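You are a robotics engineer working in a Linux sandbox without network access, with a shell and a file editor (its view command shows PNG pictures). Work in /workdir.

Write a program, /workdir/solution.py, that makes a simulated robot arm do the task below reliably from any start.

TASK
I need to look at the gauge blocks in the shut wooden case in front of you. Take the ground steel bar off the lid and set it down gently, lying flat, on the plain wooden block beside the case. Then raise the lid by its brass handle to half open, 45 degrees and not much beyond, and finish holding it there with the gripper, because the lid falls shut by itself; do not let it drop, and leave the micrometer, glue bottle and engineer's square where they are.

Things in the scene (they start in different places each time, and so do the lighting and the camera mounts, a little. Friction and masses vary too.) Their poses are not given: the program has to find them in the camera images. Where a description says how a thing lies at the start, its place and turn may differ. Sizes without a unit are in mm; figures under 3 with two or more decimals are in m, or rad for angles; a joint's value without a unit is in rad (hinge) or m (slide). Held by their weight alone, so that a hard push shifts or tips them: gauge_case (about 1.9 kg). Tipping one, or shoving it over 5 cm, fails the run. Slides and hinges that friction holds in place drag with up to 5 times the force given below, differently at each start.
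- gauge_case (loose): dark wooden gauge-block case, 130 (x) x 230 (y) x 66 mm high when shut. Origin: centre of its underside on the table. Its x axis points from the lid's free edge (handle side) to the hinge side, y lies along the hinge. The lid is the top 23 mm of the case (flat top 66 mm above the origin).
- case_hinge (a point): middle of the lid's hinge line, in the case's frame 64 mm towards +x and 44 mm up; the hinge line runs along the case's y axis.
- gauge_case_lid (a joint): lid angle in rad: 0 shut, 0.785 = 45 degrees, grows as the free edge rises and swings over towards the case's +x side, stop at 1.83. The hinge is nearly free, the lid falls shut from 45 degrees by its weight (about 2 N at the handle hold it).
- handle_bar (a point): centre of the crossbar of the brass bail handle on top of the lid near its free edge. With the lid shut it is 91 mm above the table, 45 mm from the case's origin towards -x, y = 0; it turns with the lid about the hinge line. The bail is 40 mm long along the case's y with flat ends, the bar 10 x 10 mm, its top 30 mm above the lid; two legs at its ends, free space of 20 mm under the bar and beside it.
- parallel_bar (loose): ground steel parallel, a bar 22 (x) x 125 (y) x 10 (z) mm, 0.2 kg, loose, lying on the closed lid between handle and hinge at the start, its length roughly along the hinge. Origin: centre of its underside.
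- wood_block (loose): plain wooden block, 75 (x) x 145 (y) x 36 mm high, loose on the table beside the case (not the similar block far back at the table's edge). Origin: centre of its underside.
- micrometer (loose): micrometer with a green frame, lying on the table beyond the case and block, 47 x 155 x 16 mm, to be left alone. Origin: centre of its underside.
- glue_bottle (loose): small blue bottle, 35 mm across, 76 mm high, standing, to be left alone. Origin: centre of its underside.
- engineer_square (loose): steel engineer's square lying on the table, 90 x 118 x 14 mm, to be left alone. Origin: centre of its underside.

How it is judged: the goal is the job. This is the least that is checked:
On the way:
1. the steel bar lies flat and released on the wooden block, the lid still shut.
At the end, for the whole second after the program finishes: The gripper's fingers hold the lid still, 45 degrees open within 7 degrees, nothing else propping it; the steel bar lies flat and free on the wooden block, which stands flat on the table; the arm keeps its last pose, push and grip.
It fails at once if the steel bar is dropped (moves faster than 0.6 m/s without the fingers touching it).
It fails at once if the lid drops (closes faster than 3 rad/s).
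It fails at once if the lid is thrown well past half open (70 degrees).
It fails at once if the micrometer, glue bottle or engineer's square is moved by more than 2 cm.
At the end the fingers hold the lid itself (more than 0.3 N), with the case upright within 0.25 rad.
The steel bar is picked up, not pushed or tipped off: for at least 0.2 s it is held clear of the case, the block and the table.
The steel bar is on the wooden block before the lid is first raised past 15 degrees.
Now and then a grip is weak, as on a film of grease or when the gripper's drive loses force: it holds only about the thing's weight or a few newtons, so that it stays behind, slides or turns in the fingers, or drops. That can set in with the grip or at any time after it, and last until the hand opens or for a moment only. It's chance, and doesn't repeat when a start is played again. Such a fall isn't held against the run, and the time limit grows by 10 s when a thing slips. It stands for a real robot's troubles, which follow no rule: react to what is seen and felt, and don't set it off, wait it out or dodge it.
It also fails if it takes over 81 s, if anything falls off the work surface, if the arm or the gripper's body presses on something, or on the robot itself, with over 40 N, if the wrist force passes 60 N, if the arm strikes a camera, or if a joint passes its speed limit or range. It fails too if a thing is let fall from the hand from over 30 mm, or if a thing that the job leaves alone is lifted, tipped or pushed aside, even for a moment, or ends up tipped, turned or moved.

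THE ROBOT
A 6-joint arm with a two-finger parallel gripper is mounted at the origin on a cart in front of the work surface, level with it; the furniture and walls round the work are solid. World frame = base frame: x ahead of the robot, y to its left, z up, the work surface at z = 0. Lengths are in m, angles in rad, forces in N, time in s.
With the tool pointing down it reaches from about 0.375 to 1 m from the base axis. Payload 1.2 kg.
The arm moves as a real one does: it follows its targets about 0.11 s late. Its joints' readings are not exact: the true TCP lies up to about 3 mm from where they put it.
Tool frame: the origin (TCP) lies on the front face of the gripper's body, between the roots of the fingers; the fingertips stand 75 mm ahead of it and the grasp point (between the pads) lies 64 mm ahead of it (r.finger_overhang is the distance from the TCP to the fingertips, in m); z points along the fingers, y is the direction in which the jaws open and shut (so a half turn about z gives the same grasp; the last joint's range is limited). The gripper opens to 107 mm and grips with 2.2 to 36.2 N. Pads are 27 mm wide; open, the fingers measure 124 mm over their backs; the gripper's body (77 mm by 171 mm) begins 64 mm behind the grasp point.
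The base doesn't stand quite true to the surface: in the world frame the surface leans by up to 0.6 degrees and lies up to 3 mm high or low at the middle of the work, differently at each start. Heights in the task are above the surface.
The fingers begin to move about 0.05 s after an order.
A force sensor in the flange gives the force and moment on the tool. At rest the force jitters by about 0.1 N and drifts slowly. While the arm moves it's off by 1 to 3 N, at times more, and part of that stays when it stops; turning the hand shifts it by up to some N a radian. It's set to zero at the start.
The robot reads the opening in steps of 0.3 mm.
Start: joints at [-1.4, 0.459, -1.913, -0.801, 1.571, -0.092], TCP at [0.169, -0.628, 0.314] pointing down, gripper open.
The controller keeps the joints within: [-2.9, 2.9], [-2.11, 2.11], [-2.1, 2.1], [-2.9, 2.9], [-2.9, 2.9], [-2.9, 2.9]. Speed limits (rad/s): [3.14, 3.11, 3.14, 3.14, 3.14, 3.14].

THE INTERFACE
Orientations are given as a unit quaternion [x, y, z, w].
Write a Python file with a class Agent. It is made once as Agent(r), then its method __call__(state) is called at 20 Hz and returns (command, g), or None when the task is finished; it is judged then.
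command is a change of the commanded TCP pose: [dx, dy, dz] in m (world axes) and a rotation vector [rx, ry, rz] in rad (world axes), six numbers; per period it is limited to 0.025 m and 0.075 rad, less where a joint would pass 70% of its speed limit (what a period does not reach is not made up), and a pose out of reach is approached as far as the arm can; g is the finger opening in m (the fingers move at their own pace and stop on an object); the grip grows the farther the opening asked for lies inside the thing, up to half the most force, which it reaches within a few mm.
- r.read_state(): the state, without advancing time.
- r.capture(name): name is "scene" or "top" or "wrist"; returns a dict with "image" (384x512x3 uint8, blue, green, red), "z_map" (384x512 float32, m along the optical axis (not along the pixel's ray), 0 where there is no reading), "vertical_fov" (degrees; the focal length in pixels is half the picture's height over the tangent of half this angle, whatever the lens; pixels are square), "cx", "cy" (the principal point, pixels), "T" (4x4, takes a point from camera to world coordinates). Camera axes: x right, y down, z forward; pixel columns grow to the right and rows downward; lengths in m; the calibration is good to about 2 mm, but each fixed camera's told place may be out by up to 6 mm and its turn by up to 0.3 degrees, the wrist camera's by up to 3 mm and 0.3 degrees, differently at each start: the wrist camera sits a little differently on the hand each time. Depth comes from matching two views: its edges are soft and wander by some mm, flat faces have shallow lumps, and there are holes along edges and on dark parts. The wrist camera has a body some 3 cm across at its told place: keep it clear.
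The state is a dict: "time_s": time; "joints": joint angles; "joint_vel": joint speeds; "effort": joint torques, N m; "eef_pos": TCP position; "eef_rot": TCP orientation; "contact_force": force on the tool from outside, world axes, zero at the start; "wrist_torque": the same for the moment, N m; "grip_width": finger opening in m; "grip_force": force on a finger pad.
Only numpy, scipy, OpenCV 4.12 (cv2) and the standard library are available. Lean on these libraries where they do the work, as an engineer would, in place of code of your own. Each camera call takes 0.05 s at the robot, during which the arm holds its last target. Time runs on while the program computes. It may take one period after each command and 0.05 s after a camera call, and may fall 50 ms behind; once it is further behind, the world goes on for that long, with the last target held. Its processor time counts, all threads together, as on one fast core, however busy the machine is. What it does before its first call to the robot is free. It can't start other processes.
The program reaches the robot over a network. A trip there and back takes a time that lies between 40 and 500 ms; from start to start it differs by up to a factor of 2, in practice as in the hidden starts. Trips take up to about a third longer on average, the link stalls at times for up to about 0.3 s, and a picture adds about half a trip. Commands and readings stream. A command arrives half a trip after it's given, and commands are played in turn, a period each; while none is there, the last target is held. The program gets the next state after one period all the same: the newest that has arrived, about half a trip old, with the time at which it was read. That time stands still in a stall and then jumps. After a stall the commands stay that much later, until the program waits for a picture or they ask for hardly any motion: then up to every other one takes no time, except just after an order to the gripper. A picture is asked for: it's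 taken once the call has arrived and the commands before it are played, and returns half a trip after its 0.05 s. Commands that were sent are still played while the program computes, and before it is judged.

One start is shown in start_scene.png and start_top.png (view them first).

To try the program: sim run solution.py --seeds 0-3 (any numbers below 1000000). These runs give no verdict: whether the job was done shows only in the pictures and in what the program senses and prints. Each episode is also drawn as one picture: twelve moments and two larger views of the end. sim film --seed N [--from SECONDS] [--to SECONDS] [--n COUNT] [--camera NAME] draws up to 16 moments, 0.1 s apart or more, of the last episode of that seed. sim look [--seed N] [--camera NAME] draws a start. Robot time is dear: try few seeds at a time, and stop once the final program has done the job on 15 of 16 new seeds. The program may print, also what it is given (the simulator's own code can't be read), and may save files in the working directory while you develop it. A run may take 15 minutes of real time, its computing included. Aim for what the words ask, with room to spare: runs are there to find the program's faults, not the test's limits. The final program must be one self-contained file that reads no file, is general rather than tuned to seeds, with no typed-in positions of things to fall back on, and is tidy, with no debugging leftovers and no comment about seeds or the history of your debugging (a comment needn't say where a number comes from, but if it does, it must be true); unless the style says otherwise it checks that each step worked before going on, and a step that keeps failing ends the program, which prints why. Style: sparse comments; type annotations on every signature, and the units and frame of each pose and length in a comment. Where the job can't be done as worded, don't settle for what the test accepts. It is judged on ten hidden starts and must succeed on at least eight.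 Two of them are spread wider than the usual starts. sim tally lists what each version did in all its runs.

View /workdir/start_scene.png

View /workdir/start_top.png

```bash
cd /workdir; ls -la; sim --help; sim run --help; sim look --help; sim film --help; nproc; python3 -V
```

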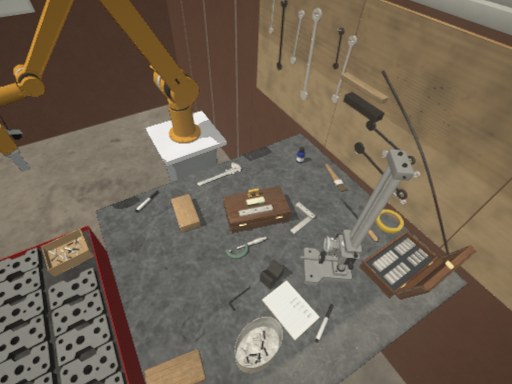

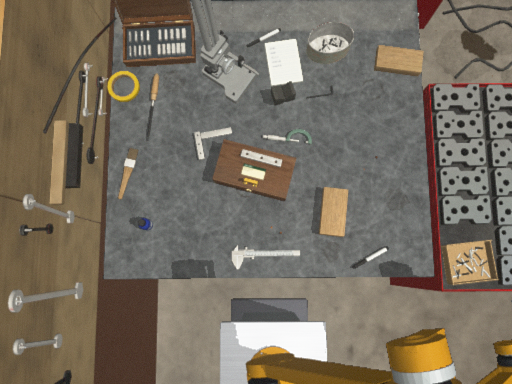

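```text
total 600
drwxr-xr-x  3 agent agent   4096 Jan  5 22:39 .
drwxr-xr-x 23 root  root    4096 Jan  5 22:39 ..
drwxr-xr-x  2 agent agent   4096 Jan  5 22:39 pics
-rw-r--r--  1 agent agent 267354 Jan  1  1970 start_scene.png
-rw-r--r--  1 agent agent 330383 Jan  1  1970 start_top.png
usage: sim [-h] {run,look,film,tally} ...

positional arguments:
  {run,look,film,tally}

options:
  -h, --help            show this help message and exit
usage: sim run [-h] [--seeds SEEDS] [--film] program

positional arguments:
  program

options:
  -h, --help     show this help message and exit
  --seeds SEEDS
  --film
usage: sim look [-h] [--seed SEED] [--camera CAMERA]

options:
  -h, --help       show this help message and exit
  --seed SEED
  --camera CAMERA
usage: sim film [-h] [--seed SEED] [--from START] [--to STOP] [--n N]
                [--camera CAMERA]

options:
  -h, --help       show this help message and exit
  --seed SEED
  --from START
  --to STOP
  --n N
  --camera CAMERA
4
Python 3.13.15
```

```bash
cd /workdir; for s in 1 2 3 4 5 6; do sim look --seed $s --camera top; done; sim look --seed 1 --camera wrist; ls -la pics; sim tally
```

```text
picture: /workdir/pics/look_1.png
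picture: /workdir/pics/look_2.png
picture: /workdir/pics/look_3.png
picture: /workdir/pics/look_4.png
picture: /workdir/pics/look_5.png
picture: /workdir/pics/look_6.png
picture: /workdir/pics/look_7.png
total 2248
drwxr-xr-x 2 agent agent   4096 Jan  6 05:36 .
drwxr-xr-x 3 agent agent   4096 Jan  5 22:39 ..
-rw-r--r-- 1 agent agent 336484 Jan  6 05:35 look_1.png
-rw-r--r-- 1 agent agent 340527 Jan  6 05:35 look_2.png
-rw-r--r-- 1 agent agent 335129 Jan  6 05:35 look_3.png
-rw-r--r-- 1 agent agent 340700 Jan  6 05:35 look_4.png
-rw-r--r-- 1 agent agent 342978 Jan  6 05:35 look_5.png
-rw-r--r-- 1 agent agent 337155 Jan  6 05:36 look_6.png
-rw-r--r-- 1 agent agent 243616 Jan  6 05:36 look_7.png
no runs yet
```

```bash
cd /workdir; python3 -c "
import cv2,numpy as np
I=[cv2.imread(f'pics/look_{i}.png') for i in range(1,8)]
print([i.shape for i in I])
cv2.imwrite('m.png',np.vstack([np.hstack(I[:3]),np.hstack(I[3:6])]))"; python3 -c "import matplotlib; print('mpl')"
```

View /workdir/m.png

View /workdir/pics/look_7.png

```text
[(384, 512, 3), (384, 512, 3), (384, 512, 3), (384, 512, 3), (384, 512, 3), (384, 512, 3), (384, 512, 3)]
Traceback (most recent call last):
  File "<string>", line 1, in <module>
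    import matplotlib; print('mpl')
    ^^^^^^^^^^^^^^^^^
ModuleNotFoundError: No module named 'matplotlib'
```

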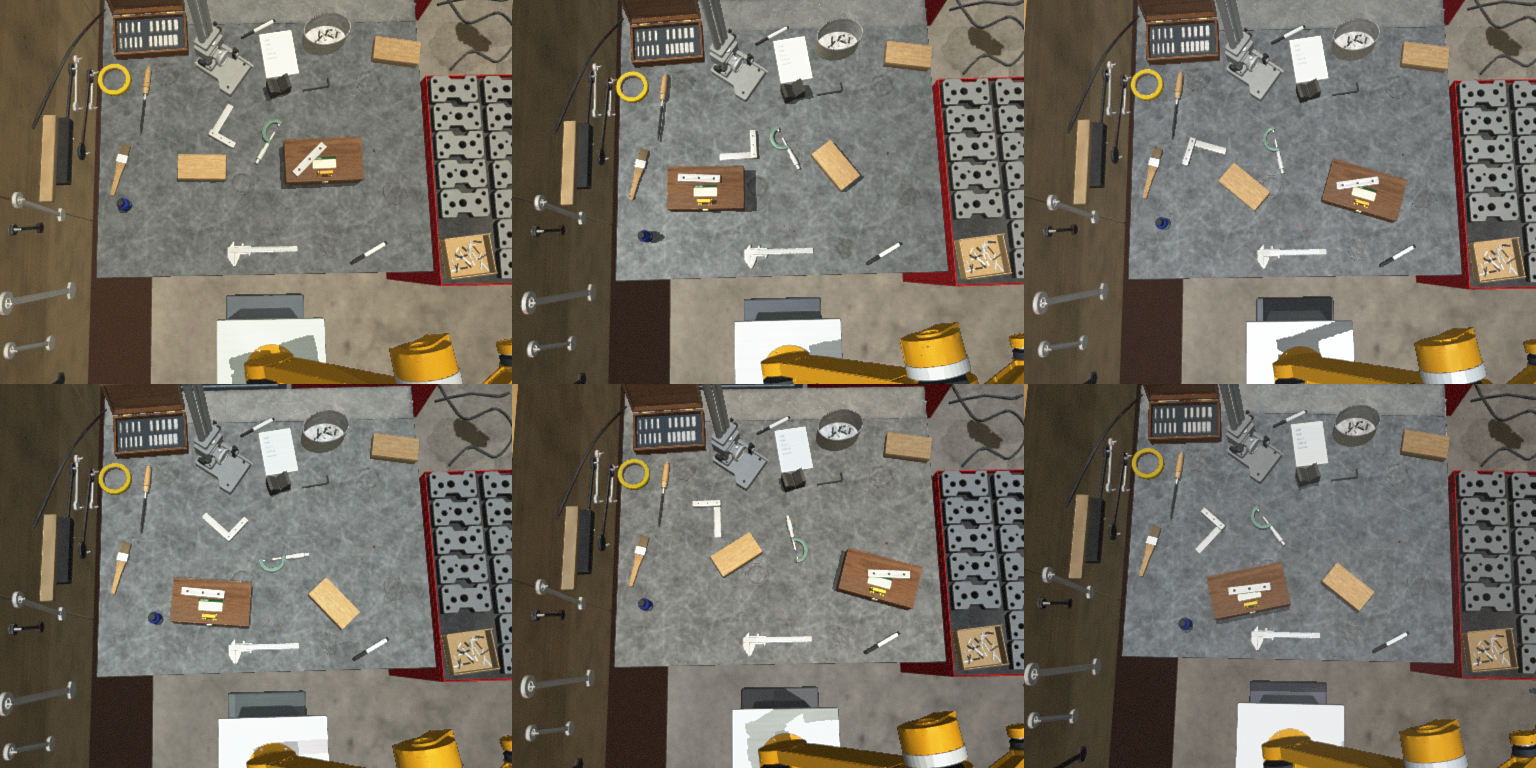

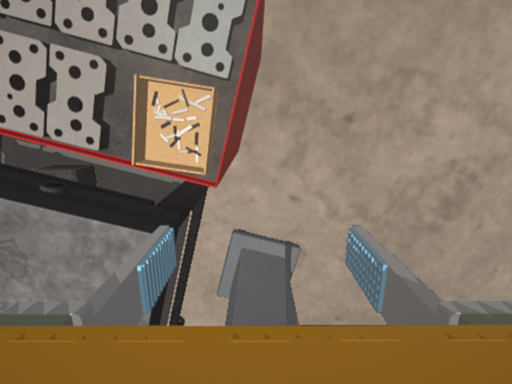

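```bash
cd /workdir; mkdir -p data; cat > probe0.py <<'E'
import pickle, numpy as np, time
class Agent:
    def __init__(s,r):
        s.r=r
    def __call__(s,st):
        d={'st':st}
        print(st, s.r.finger_overhang, [a for a in dir(s.r) if not a.startswith('_')])
        for n in ('top','scene','wrist'):
            d[n]=s.r.capture(n); print(n,{k:v for k,v in d[n].items() if k not in('image','z_map')}, s.r.read_state()['time_s'])
        pickle.dump(d,open('/workdir/data/p0_%d.pkl'%(abs(d['top']['T'][0,3])*1e7%100000),'wb'))
        return None
E
time sim run probe0.py --seeds 1; ls data
```

```text
seed 1: ran (2.48 s)
  peaks (forces smoothed over 0.04 s; joint_speed as a share of its limit): {'wrist_N': 0.04, 'joint_speed': 0.0}
  printed:
    {'time_s': 0.0, 'joints': array([-1.40040208,  0.45852955, -1.91292801, -0.80005568,  1.57080491,
           -0.09238872]), 'joint_vel': array([-0.00019068,  0.00011325, -0.00053979,  0.00066411,  0.00124502,
            0.00104495]), 'effort': array([ 1.80416907e-01, -2.32063584e+01,  8.94796141e+00, -1.95373563e+00,
            7.32494726e-03,  5.01400236e-03]), 'eef_pos': array([ 0.16882888, -0.62759986,  0.31348826]), 'eef_rot': array([ 7.93652590e-01, -6.08371165e-01, -2.19364368e-04, -2.08735651e-04]), 'contact_force': array([0., 0., 0.]), 'wrist_torque': array([0.00460725, 0.00307132, 0.00173606]), 'grip_force': 0.0, 'grip_width': 0.106848} 0.0751 ['PlanningError', 'capture', 'finger_overhang', 'read_state']
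    top {'vertical_fov': 43.43255540075441, 'cx': 257.3978736086313, 'cy': 191.6431514547298, 'T': array([[-0.0190955 , -0.99068941,  0.13479562,  0.32778919],
           [-0.99980966,  0.01838165, -0.00653846,  0.04787348],
           [ 0.00399981, -0.13489482, -0.99085185,  1.46487429],
           [ 0.        ,  0.        ,  0.        ,  1.        ]])} 0.275
    scene {'vertical_fov': 67.41726233522296, 'cx': 245.06854553843297, 'cy': 192.21767545454225, 'T': array([[ 0.52721684,  0.63051794, -0.56963982,  1.1895245 ],
           [ 0.84972661, -0.39330521,  0.3511064 , -0.3341035 ],
           [-0.00266343, -0.66914732, -0.74312501,  0.89094057],
           [ 0.        ,  0.        ,  0.        ,  1.        ]])} 0.6833
    wrist {'vertical_fov': 70.29121965006044, 'cx': 255.49846855910175, 'cy': 196.35209888111368, 'T': array([[-9.66030253e-01, -2.49169884e-01, -6.85559631e-02,
             1.93519684e-01],
           [-2.58427576e-01,  9.30531297e-01,  2.59473879e-01,
            -6.97303000e-01],
           [-8.59607079e-04,  2.68376368e-01, -9.63313753e-01,
             3.96044030e-01],
           [ 0.00000000e+00,  0.00000000e+00,  0.00000000e+00,
             1.00000000e+00]])} 1.0833
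1 run
p0_77891.pkl

real	0m3.249s
user	0m0.028s
sys	0m0.008s
```

```bash
cd /workdir; cat > vis.py <<'E'
import pickle,numpy as np,cv2,glob
from scipy.spatial.transform import Rotation as R
def cloud(c):
    z=c['z_map'];h,w=z.shape;f=h/2/np.tan(np.radians(c['vertical_fov'])/2)
    v,u=np.mgrid[:h,:w]
    P=np.stack([(u-c['cx'])/f*z,(v-c['cy'])/f*z,z],-1)@c['T'][:3,:3].T+c['T'][:3,3]
    P[z==0]=np.nan
    return P
def hm(P,lo=-.01,hi=.11):
    g=np.clip((np.nan_to_num(P[...,2])-lo)/(hi-lo),0,1)
    o=cv2.applyColorMap((g*255).astype(np.uint8),cv2.COLORMAP_TURBO);o[np.isnan(P[...,2])]=0
    return o
E
python3 -c "
from vis import *
d=pickle.load(open(glob.glob('data/p0*')[0],'rb'))
st=d['st'];Re=R.from_quat(st['eef_rot']).as_matrix();T=d['wrist']['T']
print(Re);print(Re.T@(T[:3,3]-st['eef_pos']));print(Re.T@T[:3,:3])
P=cloud(d['top']);Q=cloud(d['scene'])
for u,v in [(322,160),(202,167),(396,50),(100,275),(435,275),(225,70),(150,35),(124,205),(205,5)]:print(u,v,P[v,u])
o=np.vstack([np.hstack([d['top']['image'],hm(P)]),np.hstack([d['scene']['image'],hm(Q)])])
cv2.imwrite('m.png',cv2.resize(o,None,fx=1.6,fy=1.6))"
```

View /workdir/m.png

```text
[[ 2.59768955e-01 -9.65670793e-01 -9.42206943e-05]
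 [-9.65670610e-01 -2.59768964e-01  5.98237093e-04]
 [-6.02175700e-04 -6.44172692e-05 -9.99999817e-01]]
[ 0.07367447 -0.00574179 -0.08259978]
[[-1.38823640e-03 -9.63474935e-01 -2.67794926e-01]
 [ 9.99998720e-01 -1.12435971e-03 -1.13871548e-03]
 [ 7.96026000e-04 -2.67796164e-01  9.63475262e-01]]
322 160 [ 0.60895676 -0.15413527  0.06596771]
202 167 [0.60037932 0.20392471 0.03473008]
396 50 [ 0.96458566 -0.4056447   0.02573228]
100 275 [ 0.28357096  0.51979202 -0.01843693]
435 275 [ 0.25761454 -0.55118399 -0.16726409]
225 70 [0.90847469 0.13212774 0.02530081]
150 35 [1.02376148 0.36528373 0.0336846 ]
124 205 [0.48728062 0.43110605 0.05491199]
205 5 [0.96418745 0.16406196 0.31656609]
```

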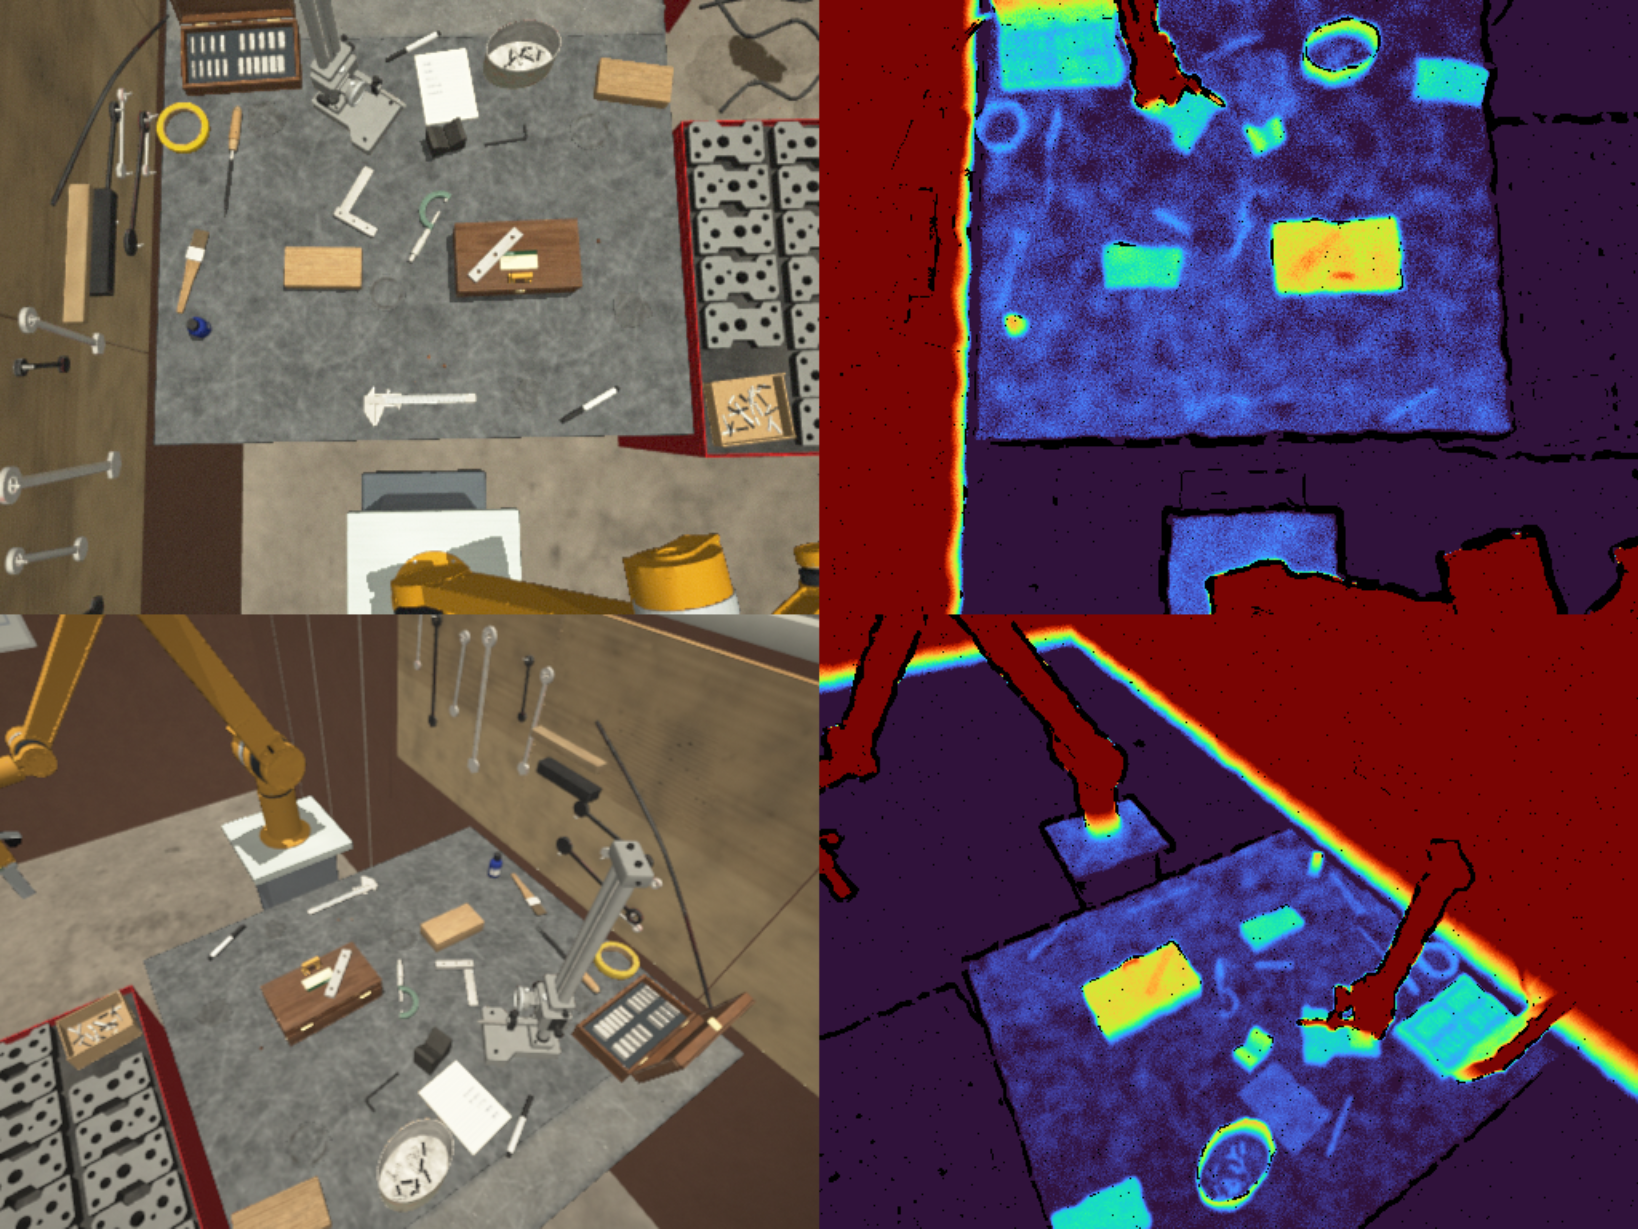

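```bash
cd /workdir; cat > probe1.py <<'E'
import pickle, numpy as np, cv2
from scipy.spatial.transform import Rotation as R
def cloud(c):
    z=c['z_map'];h,w=z.shape;f=h/2/np.tan(np.radians(c['vertical_fov'])/2)
    v,u=np.mgrid[:h,:w]
    P=np.stack([(u-c['cx'])/f*z,(v-c['cy'])/f*z,z],-1)@c['T'][:3,:3].T+c['T'][:3,3]
    P[z==0]=np.nan
    return P
def rects(P,lo,hi,size):
    m=((P[...,2]>lo)&(P[...,2]<hi)).astype(np.uint8)
    m=cv2.morphologyEx(m,cv2.MORPH_CLOSE,np.ones((3,3)));m=cv2.morphologyEx(m,cv2.MORPH_OPEN,np.ones((7,7)))
    n,l=cv2.connectedComponents(m);o=[]
    for i in range(1,n):
        p=P[l==i];p=p[np.isfinite(p[:,0])]
        c,(a,b),t=cv2.minAreaRect(p[:,:2].astype(np.float32));t=np.radians(t)
        if a>b:a,b,t=b,a,t+np.pi/2
        if abs(a-size[0])<.03 and abs(b-size[1])<.03:o.append((np.array(c),(t+np.pi/2)%np.pi-np.pi/2,a,b))
    return o
def down(y,t=0): return R.from_euler('z',y)*R.from_euler('y',t)*R.from_euler('x',np.pi)
class Agent:
    def __init__(s,r):
        s.r=r;s.gen=None;s.log=[];s.d={};s.g=.107
    def __call__(s,st):
        s.st=st
        if s.gen is None:
            s.p=st['eef_pos'].copy();s.R=R.from_quat(st['eef_rot']);s.gen=s.run()
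        c=next(s.gen,None)
        s.log.append((st,s.p.copy(),s.R.as_quat(),s.g))
        if c is None:
            s.d['log']=s.log
            pickle.dump(s.d,open('/workdir/data/p1_%d.pkl'%(abs(s.d['top']['T'][0,3])*1e7%100000),'wb'));return None
        return c,s.g
    def move(s,p,Q,T):
        d=np.r_[p-s.p,(Q*s.R.inv()).as_rotvec()];n=int(T*20);u=np.linspace(0,1,n+1);u=u*u*(3-2*u)
        for k in np.diff(u):
            s.p=s.p+k*d[:3];s.R=R.from_rotvec(k*d[3:])*s.R
            yield k*d
    def wait(s,T):
        for i in range(int(T*20)):yield np.zeros(6)
    def run(s):
        s.d['top']=s.r.capture('top');P=cloud(s.d['top'])
        C=rects(P,.05,.12,(.13,.23));B=rects(P,.022,.05,(.075,.145));print(C,B)
        c=C[0];b=min(B,key=lambda b:np.linalg.norm(b[0]-c[0]))
        for nm,o,z in(('block',b,.22),('case',c,.24)):
            Q=down(o[1]);p=np.r_[o[0],z]-Q.apply([.07,0,0])
            yield from s.move(p,Q,3.5);yield from s.wait(.5)
            s.d[nm]=s.r.capture('wrist');s.d[nm+'_st']=s.r.read_state()
        p=np.r_[c[0],.24]
        yield from s.move(p,down(c[1]+.3,.4),1.5)
        yield from s.move(p+[0,0,-.04],Q,1.5);yield from s.wait(.5)
        s.d['near']=s.r.capture('wrist')
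        s.g=.04
        p=np.r_[c[0],.151]+Q.apply([-.035,.075,0])
        yield from s.move(p+[0,0,.05],Q,1)
        yield from s.move(p,Q,1);yield from s.wait(1)
        s.d['low']=s.r.capture('wrist')
        f0=s.st['contact_force'][2]
        for i in range(130):
            if s.st['contact_force'][2]-f0>4:break
            s.p=s.p+[0,0,-.00015];yield np.array([0,0,-.00015,0,0,0])
        yield from s.wait(1)
        yield from s.move(p,Q,1)
E
time sim run probe1.py --seeds 1-3; ls data pics
```

```text
seed 1: ran (26.56 s)
  peaks (forces smoothed over 0.04 s; joint_speed as a share of its limit): {'wrist_N': 0.96, 'joint_speed': 0.23}
  printed:
    [(array([ 0.6135698 , -0.15974408]), np.float64(-0.0012121377701497238), 0.13037505745887756, 0.23491039872169495)] [(array([ 0.96724415, -0.40214574]), np.float64(-0.09256721843340987), 0.07848422229290009, 0.13142138719558716), (array([0.6058684 , 0.20580928]), np.float64(-0.030934080799870145), 0.0778433233499527, 0.14709100127220154)]
seed 2: ran (25.87 s)
  peaks (forces smoothed over 0.04 s; joint_speed as a share of its limit): {'wrist_N': 0.78, 'joint_speed': 0.22}
  printed:
    [(array([0.55864716, 0.23664385]), np.float64(-0.011753595154955221), 0.1338167041540146, 0.23387832939624786)] [(array([ 0.97708309, -0.4128505 ]), np.float64(-0.13591775518355664), 0.08689746260643005, 0.13894149661064148), (array([ 0.6185807 , -0.16272461]), np.float64(-0.9457436305217022), 0.08486473560333252, 0.14727504551410675)]
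seed 3: ran (25.84 s)
  peaks (forces smoothed over 0.04 s; joint_speed as a share of its limit): {'wrist_N': 0.95, 'joint_speed': 0.22}
  printed:
    [(array([ 0.5357188 , -0.20632775]), np.float64(-0.3108311129447072), 0.1352464109659195, 0.2339663952589035)] [(array([ 0.97246575, -0.41770899]), np.float64(-0.09815945724841324), 0.08767855912446976, 0.14412185549736023), (array([0.5547297 , 0.15642247]), np.float64(-0.67658819231759), 0.07746877521276474, 0.14622537791728973)]
seed 1 drawn, picture: /workdir/pics/film_4_1.png
seed 2 drawn, picture: /workdir/pics/film_4_2.png
seed 3 drawn, picture: /workdir/pics/film_4_3.png
3 run
data:
p0_77891.pkl
p1_24493.pkl
p1_77891.pkl
p1_93138.pkl

pics:
film_4_1.png
film_4_2.png
film_4_3.png
look_1.png
look_2.png
look_3.png
look_4.png
look_5.png
look_6.png
look_7.png

real	0m23.947s
user	0m0.020s
sys	0m0.027s
```

```bash
cd /workdir; python3 -c "
from vis import *
np.set_printoptions(precision=4,suppress=True,linewidth=200)
d=pickle.load(open('data/p1_77891.pkl','rb'))
o=np.vstack([np.hstack([d[n]['image'] for n in('block','case','near','low')]),np.hstack([hm(cloud(d[n])) for n in('block','case','near','low')])])
cv2.imwrite('m.png',o)
for st,p,q,g in d['log'][::8]:print('%.2f'%st['time_s'],p,(st['eef_pos']-p)*1000,st['contact_force'],st['joints'],round(st['grip_width'],4))
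"
```

View /workdir/m.png

```text
0.00 [ 0.1691 -0.6271  0.3134] [-0.2226 -0.5067  0.0567] [0. 0. 0.] [-1.4004  0.4585 -1.9129 -0.8001  1.5708 -0.0924] 0.1068
0.68 [ 0.1855 -0.5897  0.3092] [-16.336  -37.1675   4.4193] [-0.1777  0.0101 -0.1885] [-1.3997  0.4574 -1.9149 -0.8019  1.5708 -0.0931] 0.1068
1.07 [ 0.2233 -0.5037  0.2996] [-39.572  -90.1296  10.119 ] [-0.4735  0.8563  0.3114] [-1.3674  0.424  -1.9919 -0.845   1.5708 -0.111 ] 0.1068
1.47 [ 0.2758 -0.384   0.2862] [ -49.546  -146.4944   23.0782] [ 0.9438  1.0794 -0.9669] [-1.2715  0.3609 -2.1004 -0.8785  1.5699 -0.1382] 0.1068
1.85 [ 0.3367 -0.2456  0.2707] [ -33.3197 -225.592    53.139 ] [1.4248 1.3749 2.0207] [-1.105   0.3107 -2.1006 -0.7862  1.5667 -0.1426] 0.1068
2.25 [ 0.3991 -0.1034  0.2548] [  -2.6412 -270.9441   80.4333] [ 3.1474  2.44   -1.0039] [-0.8656  0.269  -2.1006 -0.7054  1.5659 -0.112 ] 0.1068
2.67 [0.4566 0.0275 0.2402] [  27.1127 -269.6265   94.3779] [1.55   2.3301 1.311 ] [-0.5752  0.2637 -2.1006 -0.6796  1.5711 -0.0488] 0.1068
3.08 [0.5026 0.1322 0.2285] [  41.6796 -239.8214   91.5046] [ 1.1231  2.2229 -1.0468] [-0.3054  0.3085 -2.0841 -0.7038  1.5784  0.0137] 0.1068
3.47 [0.5306 0.1958 0.2214] [  59.9379 -198.0567   86.783 ] [ 1.872   3.6831 -0.2607] [-0.1084  0.3803 -2.0101 -0.7026  1.5827  0.0492] 0.1068
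3.88 [0.5359 0.208  0.22  ] [  85.1181 -141.4188   79.5572] [ 1.1494  4.4476 -0.8873] [ 0.0076  0.4428 -1.9302 -0.6837  1.5841  0.0607] 0.1068
4.27 [0.5359 0.2078 0.22  ] [  92.1945 -126.1118   77.513 ] [ 1.4133  3.8175 -0.6981] [ 0.0314  0.4585 -1.9086 -0.6771  1.5843  0.0619] 0.1068
5.08 [0.5362 0.1913 0.2209] [  91.9591 -109.3787   76.4927] [ 0.9787  4.4101 -0.4784] [ 0.0318  0.4588 -1.9082 -0.677   1.5843  0.0615] 0.1068
5.51 [0.537  0.1535 0.223 ] [ 91.7365 -90.9511  75.1983] [ 1.6094  4.1965 -0.2839] [ 0.0018  0.4554 -1.9113 -0.676   1.5806  0.0305] 0.1068
5.88 [0.5381 0.1008 0.2258] [ 91.1835 -70.3365  74.3487] [ 1.0598  5.1011 -0.7474] [-0.0478  0.45   -1.9138 -0.6729  1.5744 -0.0215] 0.1068
6.31 [0.5394 0.0399 0.2291] [ 90.9063 -64.6483  73.9322] [ 1.663   4.1479 -0.7882] [-0.1328  0.4471 -1.9082 -0.6644  1.5636 -0.11  ] 0.1068
6.68 [ 0.5407 -0.0226  0.2325] [ 90.9075 -58.9312  74.337 ] [ 0.4078  3.5394 -0.6221] [-0.2187  0.4506 -1.8889 -0.651   1.5528 -0.1999] 0.1068
7.09 [ 0.5419 -0.0803  0.2357] [ 91.1072 -65.1713  74.084 ] [ 1.2157  4.8685 -0.3511] [-0.3117  0.4655 -1.8521 -0.6305  1.5413 -0.2975] 0.1068
7.48 [ 0.5429 -0.1263  0.2382] [ 91.2179 -73.788   74.4282] [1.6071 4.6743 0.43  ] [-0.3877  0.4846 -1.808  -0.608   1.5321 -0.3773] 0.1068
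7.90 [ 0.5435 -0.1543  0.2397] [ 91.6488 -94.1796  75.5533] [ 1.2671  4.222  -0.2337] [-0.4513  0.5069 -1.7591 -0.5842  1.5245 -0.4444] 0.1068
8.31 [ 0.5436 -0.1597  0.24  ] [  92.149  -119.0615   76.9063] [ 1.1221  4.1985 -0.0784] [-0.4892  0.5233 -1.7238 -0.5673  1.5201 -0.4847] 0.1068
8.69 [ 0.5438 -0.1597  0.24  ] [  92.0876 -125.8094   77.3843] [ 1.0856  4.432  -0.1681] [-0.4975  0.5271 -1.7153 -0.5632  1.5191 -0.4937] 0.1068
9.54 [ 0.5587 -0.1597  0.24  ] [  77.4516 -126.3785   77.5569] [ 1.1882  4.8621 -0.0605] [-0.4975  0.5279 -1.712  -0.5578  1.5164 -0.4954] 0.1068
9.96 [ 0.5855 -0.1597  0.24  ] [  66.0943 -126.2423   77.3297] [ 0.9883  3.7779 -1.4484] [-0.4756  0.5583 -1.6286 -0.4378  1.4595 -0.5299] 0.1068
10.33 [ 0.6084 -0.1597  0.24  ] [  65.038  -126.2859   77.6782] [ 1.7931  4.4108 -1.3867] [-0.4458  0.6071 -1.5049 -0.2675  1.3758 -0.5752] 0.1068
10.77 [ 0.6136 -0.1597  0.2389] [  85.9044 -126.0811   77.9714] [ 0.9844  5.1365 -1.9431] [-0.4123  0.6752 -1.3515 -0.0692  1.2754 -0.6221] 0.1068
11.14 [ 0.6136 -0.1597  0.2278] [  92.6496 -125.7142   88.6985] [ 1.7488  5.1621 -2.3629] [-0.4044  0.6929 -1.3142 -0.0252  1.2534 -0.6312] 0.1068
11.56 [ 0.6136 -0.1597  0.2122] [  92.4422 -125.7354   94.1439] [ 1.2259  4.9528 -1.0562] [-0.4177  0.6821 -1.3783 -0.1545  1.3267 -0.5912] 0.1068
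11.97 [ 0.6136 -0.1597  0.2011] [  92.3117 -125.852    89.4932] [ 2.3297  3.4527 -0.3923] [-0.438   0.6727 -1.4768 -0.3629  1.4357 -0.5206] 0.1068
12.34 [ 0.6136 -0.1597  0.2   ] [  92.117  -125.8619   79.8529] [ 1.906   3.5623 -0.3919] [-0.4519  0.6719 -1.5457 -0.5186  1.5093 -0.4633] 0.1068
13.19 [ 0.6114 -0.1643  0.2001] [  94.4424 -121.3933   77.3284] [1.0204 4.3572 0.3279] [-0.4546  0.6733 -1.5587 -0.5508  1.5238 -0.4509] 0.1068
13.59 [ 0.5934 -0.2028  0.2006] [110.7747 -86.4798  76.5711] [ 1.7295  3.7642 -0.6263] [-0.4598  0.6733 -1.5596 -0.5515  1.5237 -0.4565] 0.0789
13.97 [ 0.5787 -0.2342  0.201 ] [109.2612 -89.8409  76.4469] [ 1.2682  5.303  -0.212 ] [-0.5091  0.6716 -1.5631 -0.5556  1.518  -0.5046] 0.04
14.40 [ 0.5785 -0.2347  0.1869] [  92.6679 -124.6918   91.8292] [ 0.9621  4.1408 -0.2213] [-0.5595  0.6712 -1.5615 -0.5572  1.5125 -0.5546] 0.04
14.79 [ 0.5785 -0.2347  0.1588] [  92.4782 -125.9313  107.084 ] [2.1755 3.5892 0.0235] [-0.561   0.6873 -1.5714 -0.5837  1.5124 -0.557 ] 0.04
15.12 [ 0.5785 -0.2347  0.151 ] [  92.3131 -125.8472   90.3589] [1.0148 3.5244 0.6642] [-0.561   0.7181 -1.5896 -0.6313  1.5123 -0.557 ] 0.04
15.53 [ 0.5785 -0.2347  0.151 ] [  92.3771 -125.8733   77.3821] [ 1.7407  3.9251 -0.2663] [-0.561   0.7352 -1.5982 -0.6577  1.5123 -0.557 ] 0.04
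15.99 [ 0.5785 -0.2347  0.151 ] [  92.3615 -125.8837   77.3421] [ 1.5537  3.6543 -0.3234] [-0.561   0.7352 -1.5983 -0.6579  1.5123 -0.557 ] 0.04
16.78 [ 0.5785 -0.2347  0.1499] [  92.2869 -125.9623   78.3757] [ 0.9842  3.758  -0.2462] [-0.5612  0.7352 -1.5984 -0.6578  1.5123 -0.557 ] 0.04
17.18 [ 0.5785 -0.2347  0.1487] [  92.2866 -125.9708   78.8453] [0.9362 4.6307 0.014 ] [-0.5612  0.7362 -1.599  -0.6599  1.5123 -0.557 ] 0.04
17.57 [ 0.5785 -0.2347  0.1475] [  92.3053 -125.952    78.5813] [ 1.2573  4.3172 -0.1731] [-0.5612  0.7382 -1.5997 -0.6622  1.5123 -0.557 ] 0.04
17.99 [ 0.5785 -0.2347  0.1463] [  92.2887 -125.9595   78.5615] [ 1.1897  4.7214 -0.1186] [-0.5612  0.7398 -1.6005 -0.6646  1.5123 -0.557 ] 0.04
18.39 [ 0.5785 -0.2347  0.1451] [  92.2993 -125.9689   78.5915] [1.6575 3.8465 0.1247] [-0.5612  0.7414 -1.6012 -0.6669  1.5123 -0.557 ] 0.04
18.77 [ 0.5785 -0.2347  0.1439] [  92.2884 -125.9528   78.4818] [1.8042 4.1416 0.0717] [-0.5612  0.7431 -1.6019 -0.6693  1.5123 -0.557 ] 0.04
19.14 [ 0.5785 -0.2347  0.1427] [  92.276  -125.9648   78.6214] [1.7809 3.0864 0.1063] [-0.5612  0.7445 -1.6026 -0.6714  1.5123 -0.557 ] 0.04
19.57 [ 0.5785 -0.2347  0.1415] [  92.2861 -125.9783   78.5708] [ 2.074   3.4023 -0.2117] [-0.5612  0.7463 -1.6033 -0.6738  1.5123 -0.5569] 0.04
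19.99 [ 0.5785 -0.2347  0.1403] [  92.2824 -125.9905   78.5431] [ 1.4278  3.1417 -0.2846] [-0.5612  0.7479 -1.604  -0.6763  1.5123 -0.557 ] 0.04
20.38 [ 0.5785 -0.2347  0.1391] [  92.307  -125.9604   78.6481] [ 1.8793  3.7574 -0.3339] [-0.5612  0.7494 -1.6047 -0.6784  1.5123 -0.557 ] 0.04
20.78 [ 0.5785 -0.2347  0.1379] [  92.2996 -125.9489   78.4224] [1.4097 2.7105 0.2958] [-0.5612  0.7514 -1.6054 -0.6811  1.5123 -0.557 ] 0.04
21.19 [ 0.5785 -0.2347  0.1367] [  92.3003 -125.9558   78.5335] [ 2.0049  3.278  -0.1043] [-0.5612  0.7528 -1.6061 -0.6833  1.5123 -0.5569] 0.04
21.52 [ 0.5785 -0.2347  0.1355] [  92.2755 -125.9733   78.7481] [1.3646 3.8008 0.1545] [-0.5612  0.7542 -1.6067 -0.6851  1.5123 -0.557 ] 0.04
21.99 [ 0.5785 -0.2347  0.1343] [  92.3021 -125.9308   78.5005] [ 1.2282  3.6865 -0.1264] [-0.5611  0.7562 -1.6074 -0.6879  1.5123 -0.557 ] 0.04
22.38 [ 0.5785 -0.2347  0.1331] [  92.2867 -125.9686   78.5335] [1.4163 3.573  0.2472] [-0.5612  0.7578 -1.608  -0.6901  1.5123 -0.5569] 0.04
22.79 [ 0.5785 -0.2347  0.1319] [  92.3051 -125.9352   78.5785] [1.8141 4.1952 0.3874] [-0.5611  0.7594 -1.6087 -0.6924  1.5124 -0.557 ] 0.04
23.19 [ 0.5785 -0.2347  0.1315] [  92.2993 -125.965    77.8854] [1.6091 4.7627 0.472 ] [-0.5612  0.761  -1.6093 -0.6946  1.5123 -0.5569] 0.04
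23.59 [ 0.5785 -0.2347  0.1315] [  92.2968 -125.9295   77.3307] [1.6462 4.5391 0.5002] [-0.5611  0.7617 -1.6096 -0.6955  1.5123 -0.557 ] 0.04
23.99 [ 0.5785 -0.2347  0.1316] [  92.2825 -125.9588   77.201 ] [1.6708 4.5163 0.2986] [-0.5612  0.7617 -1.6096 -0.6955  1.5123 -0.557 ] 0.04
24.39 [ 0.5785 -0.2347  0.1398] [  92.2891 -125.9575   69.0421] [1.605  4.3336 0.4215] [-0.5612  0.7617 -1.6095 -0.6955  1.5123 -0.557 ] 0.04
24.77 [ 0.5785 -0.2347  0.1498] [  92.2343 -125.9172   67.3081] [ 2.0947  4.0312 -0.7742] [-0.5612  0.7502 -1.6052 -0.6795  1.5124 -0.557 ] 0.04
```

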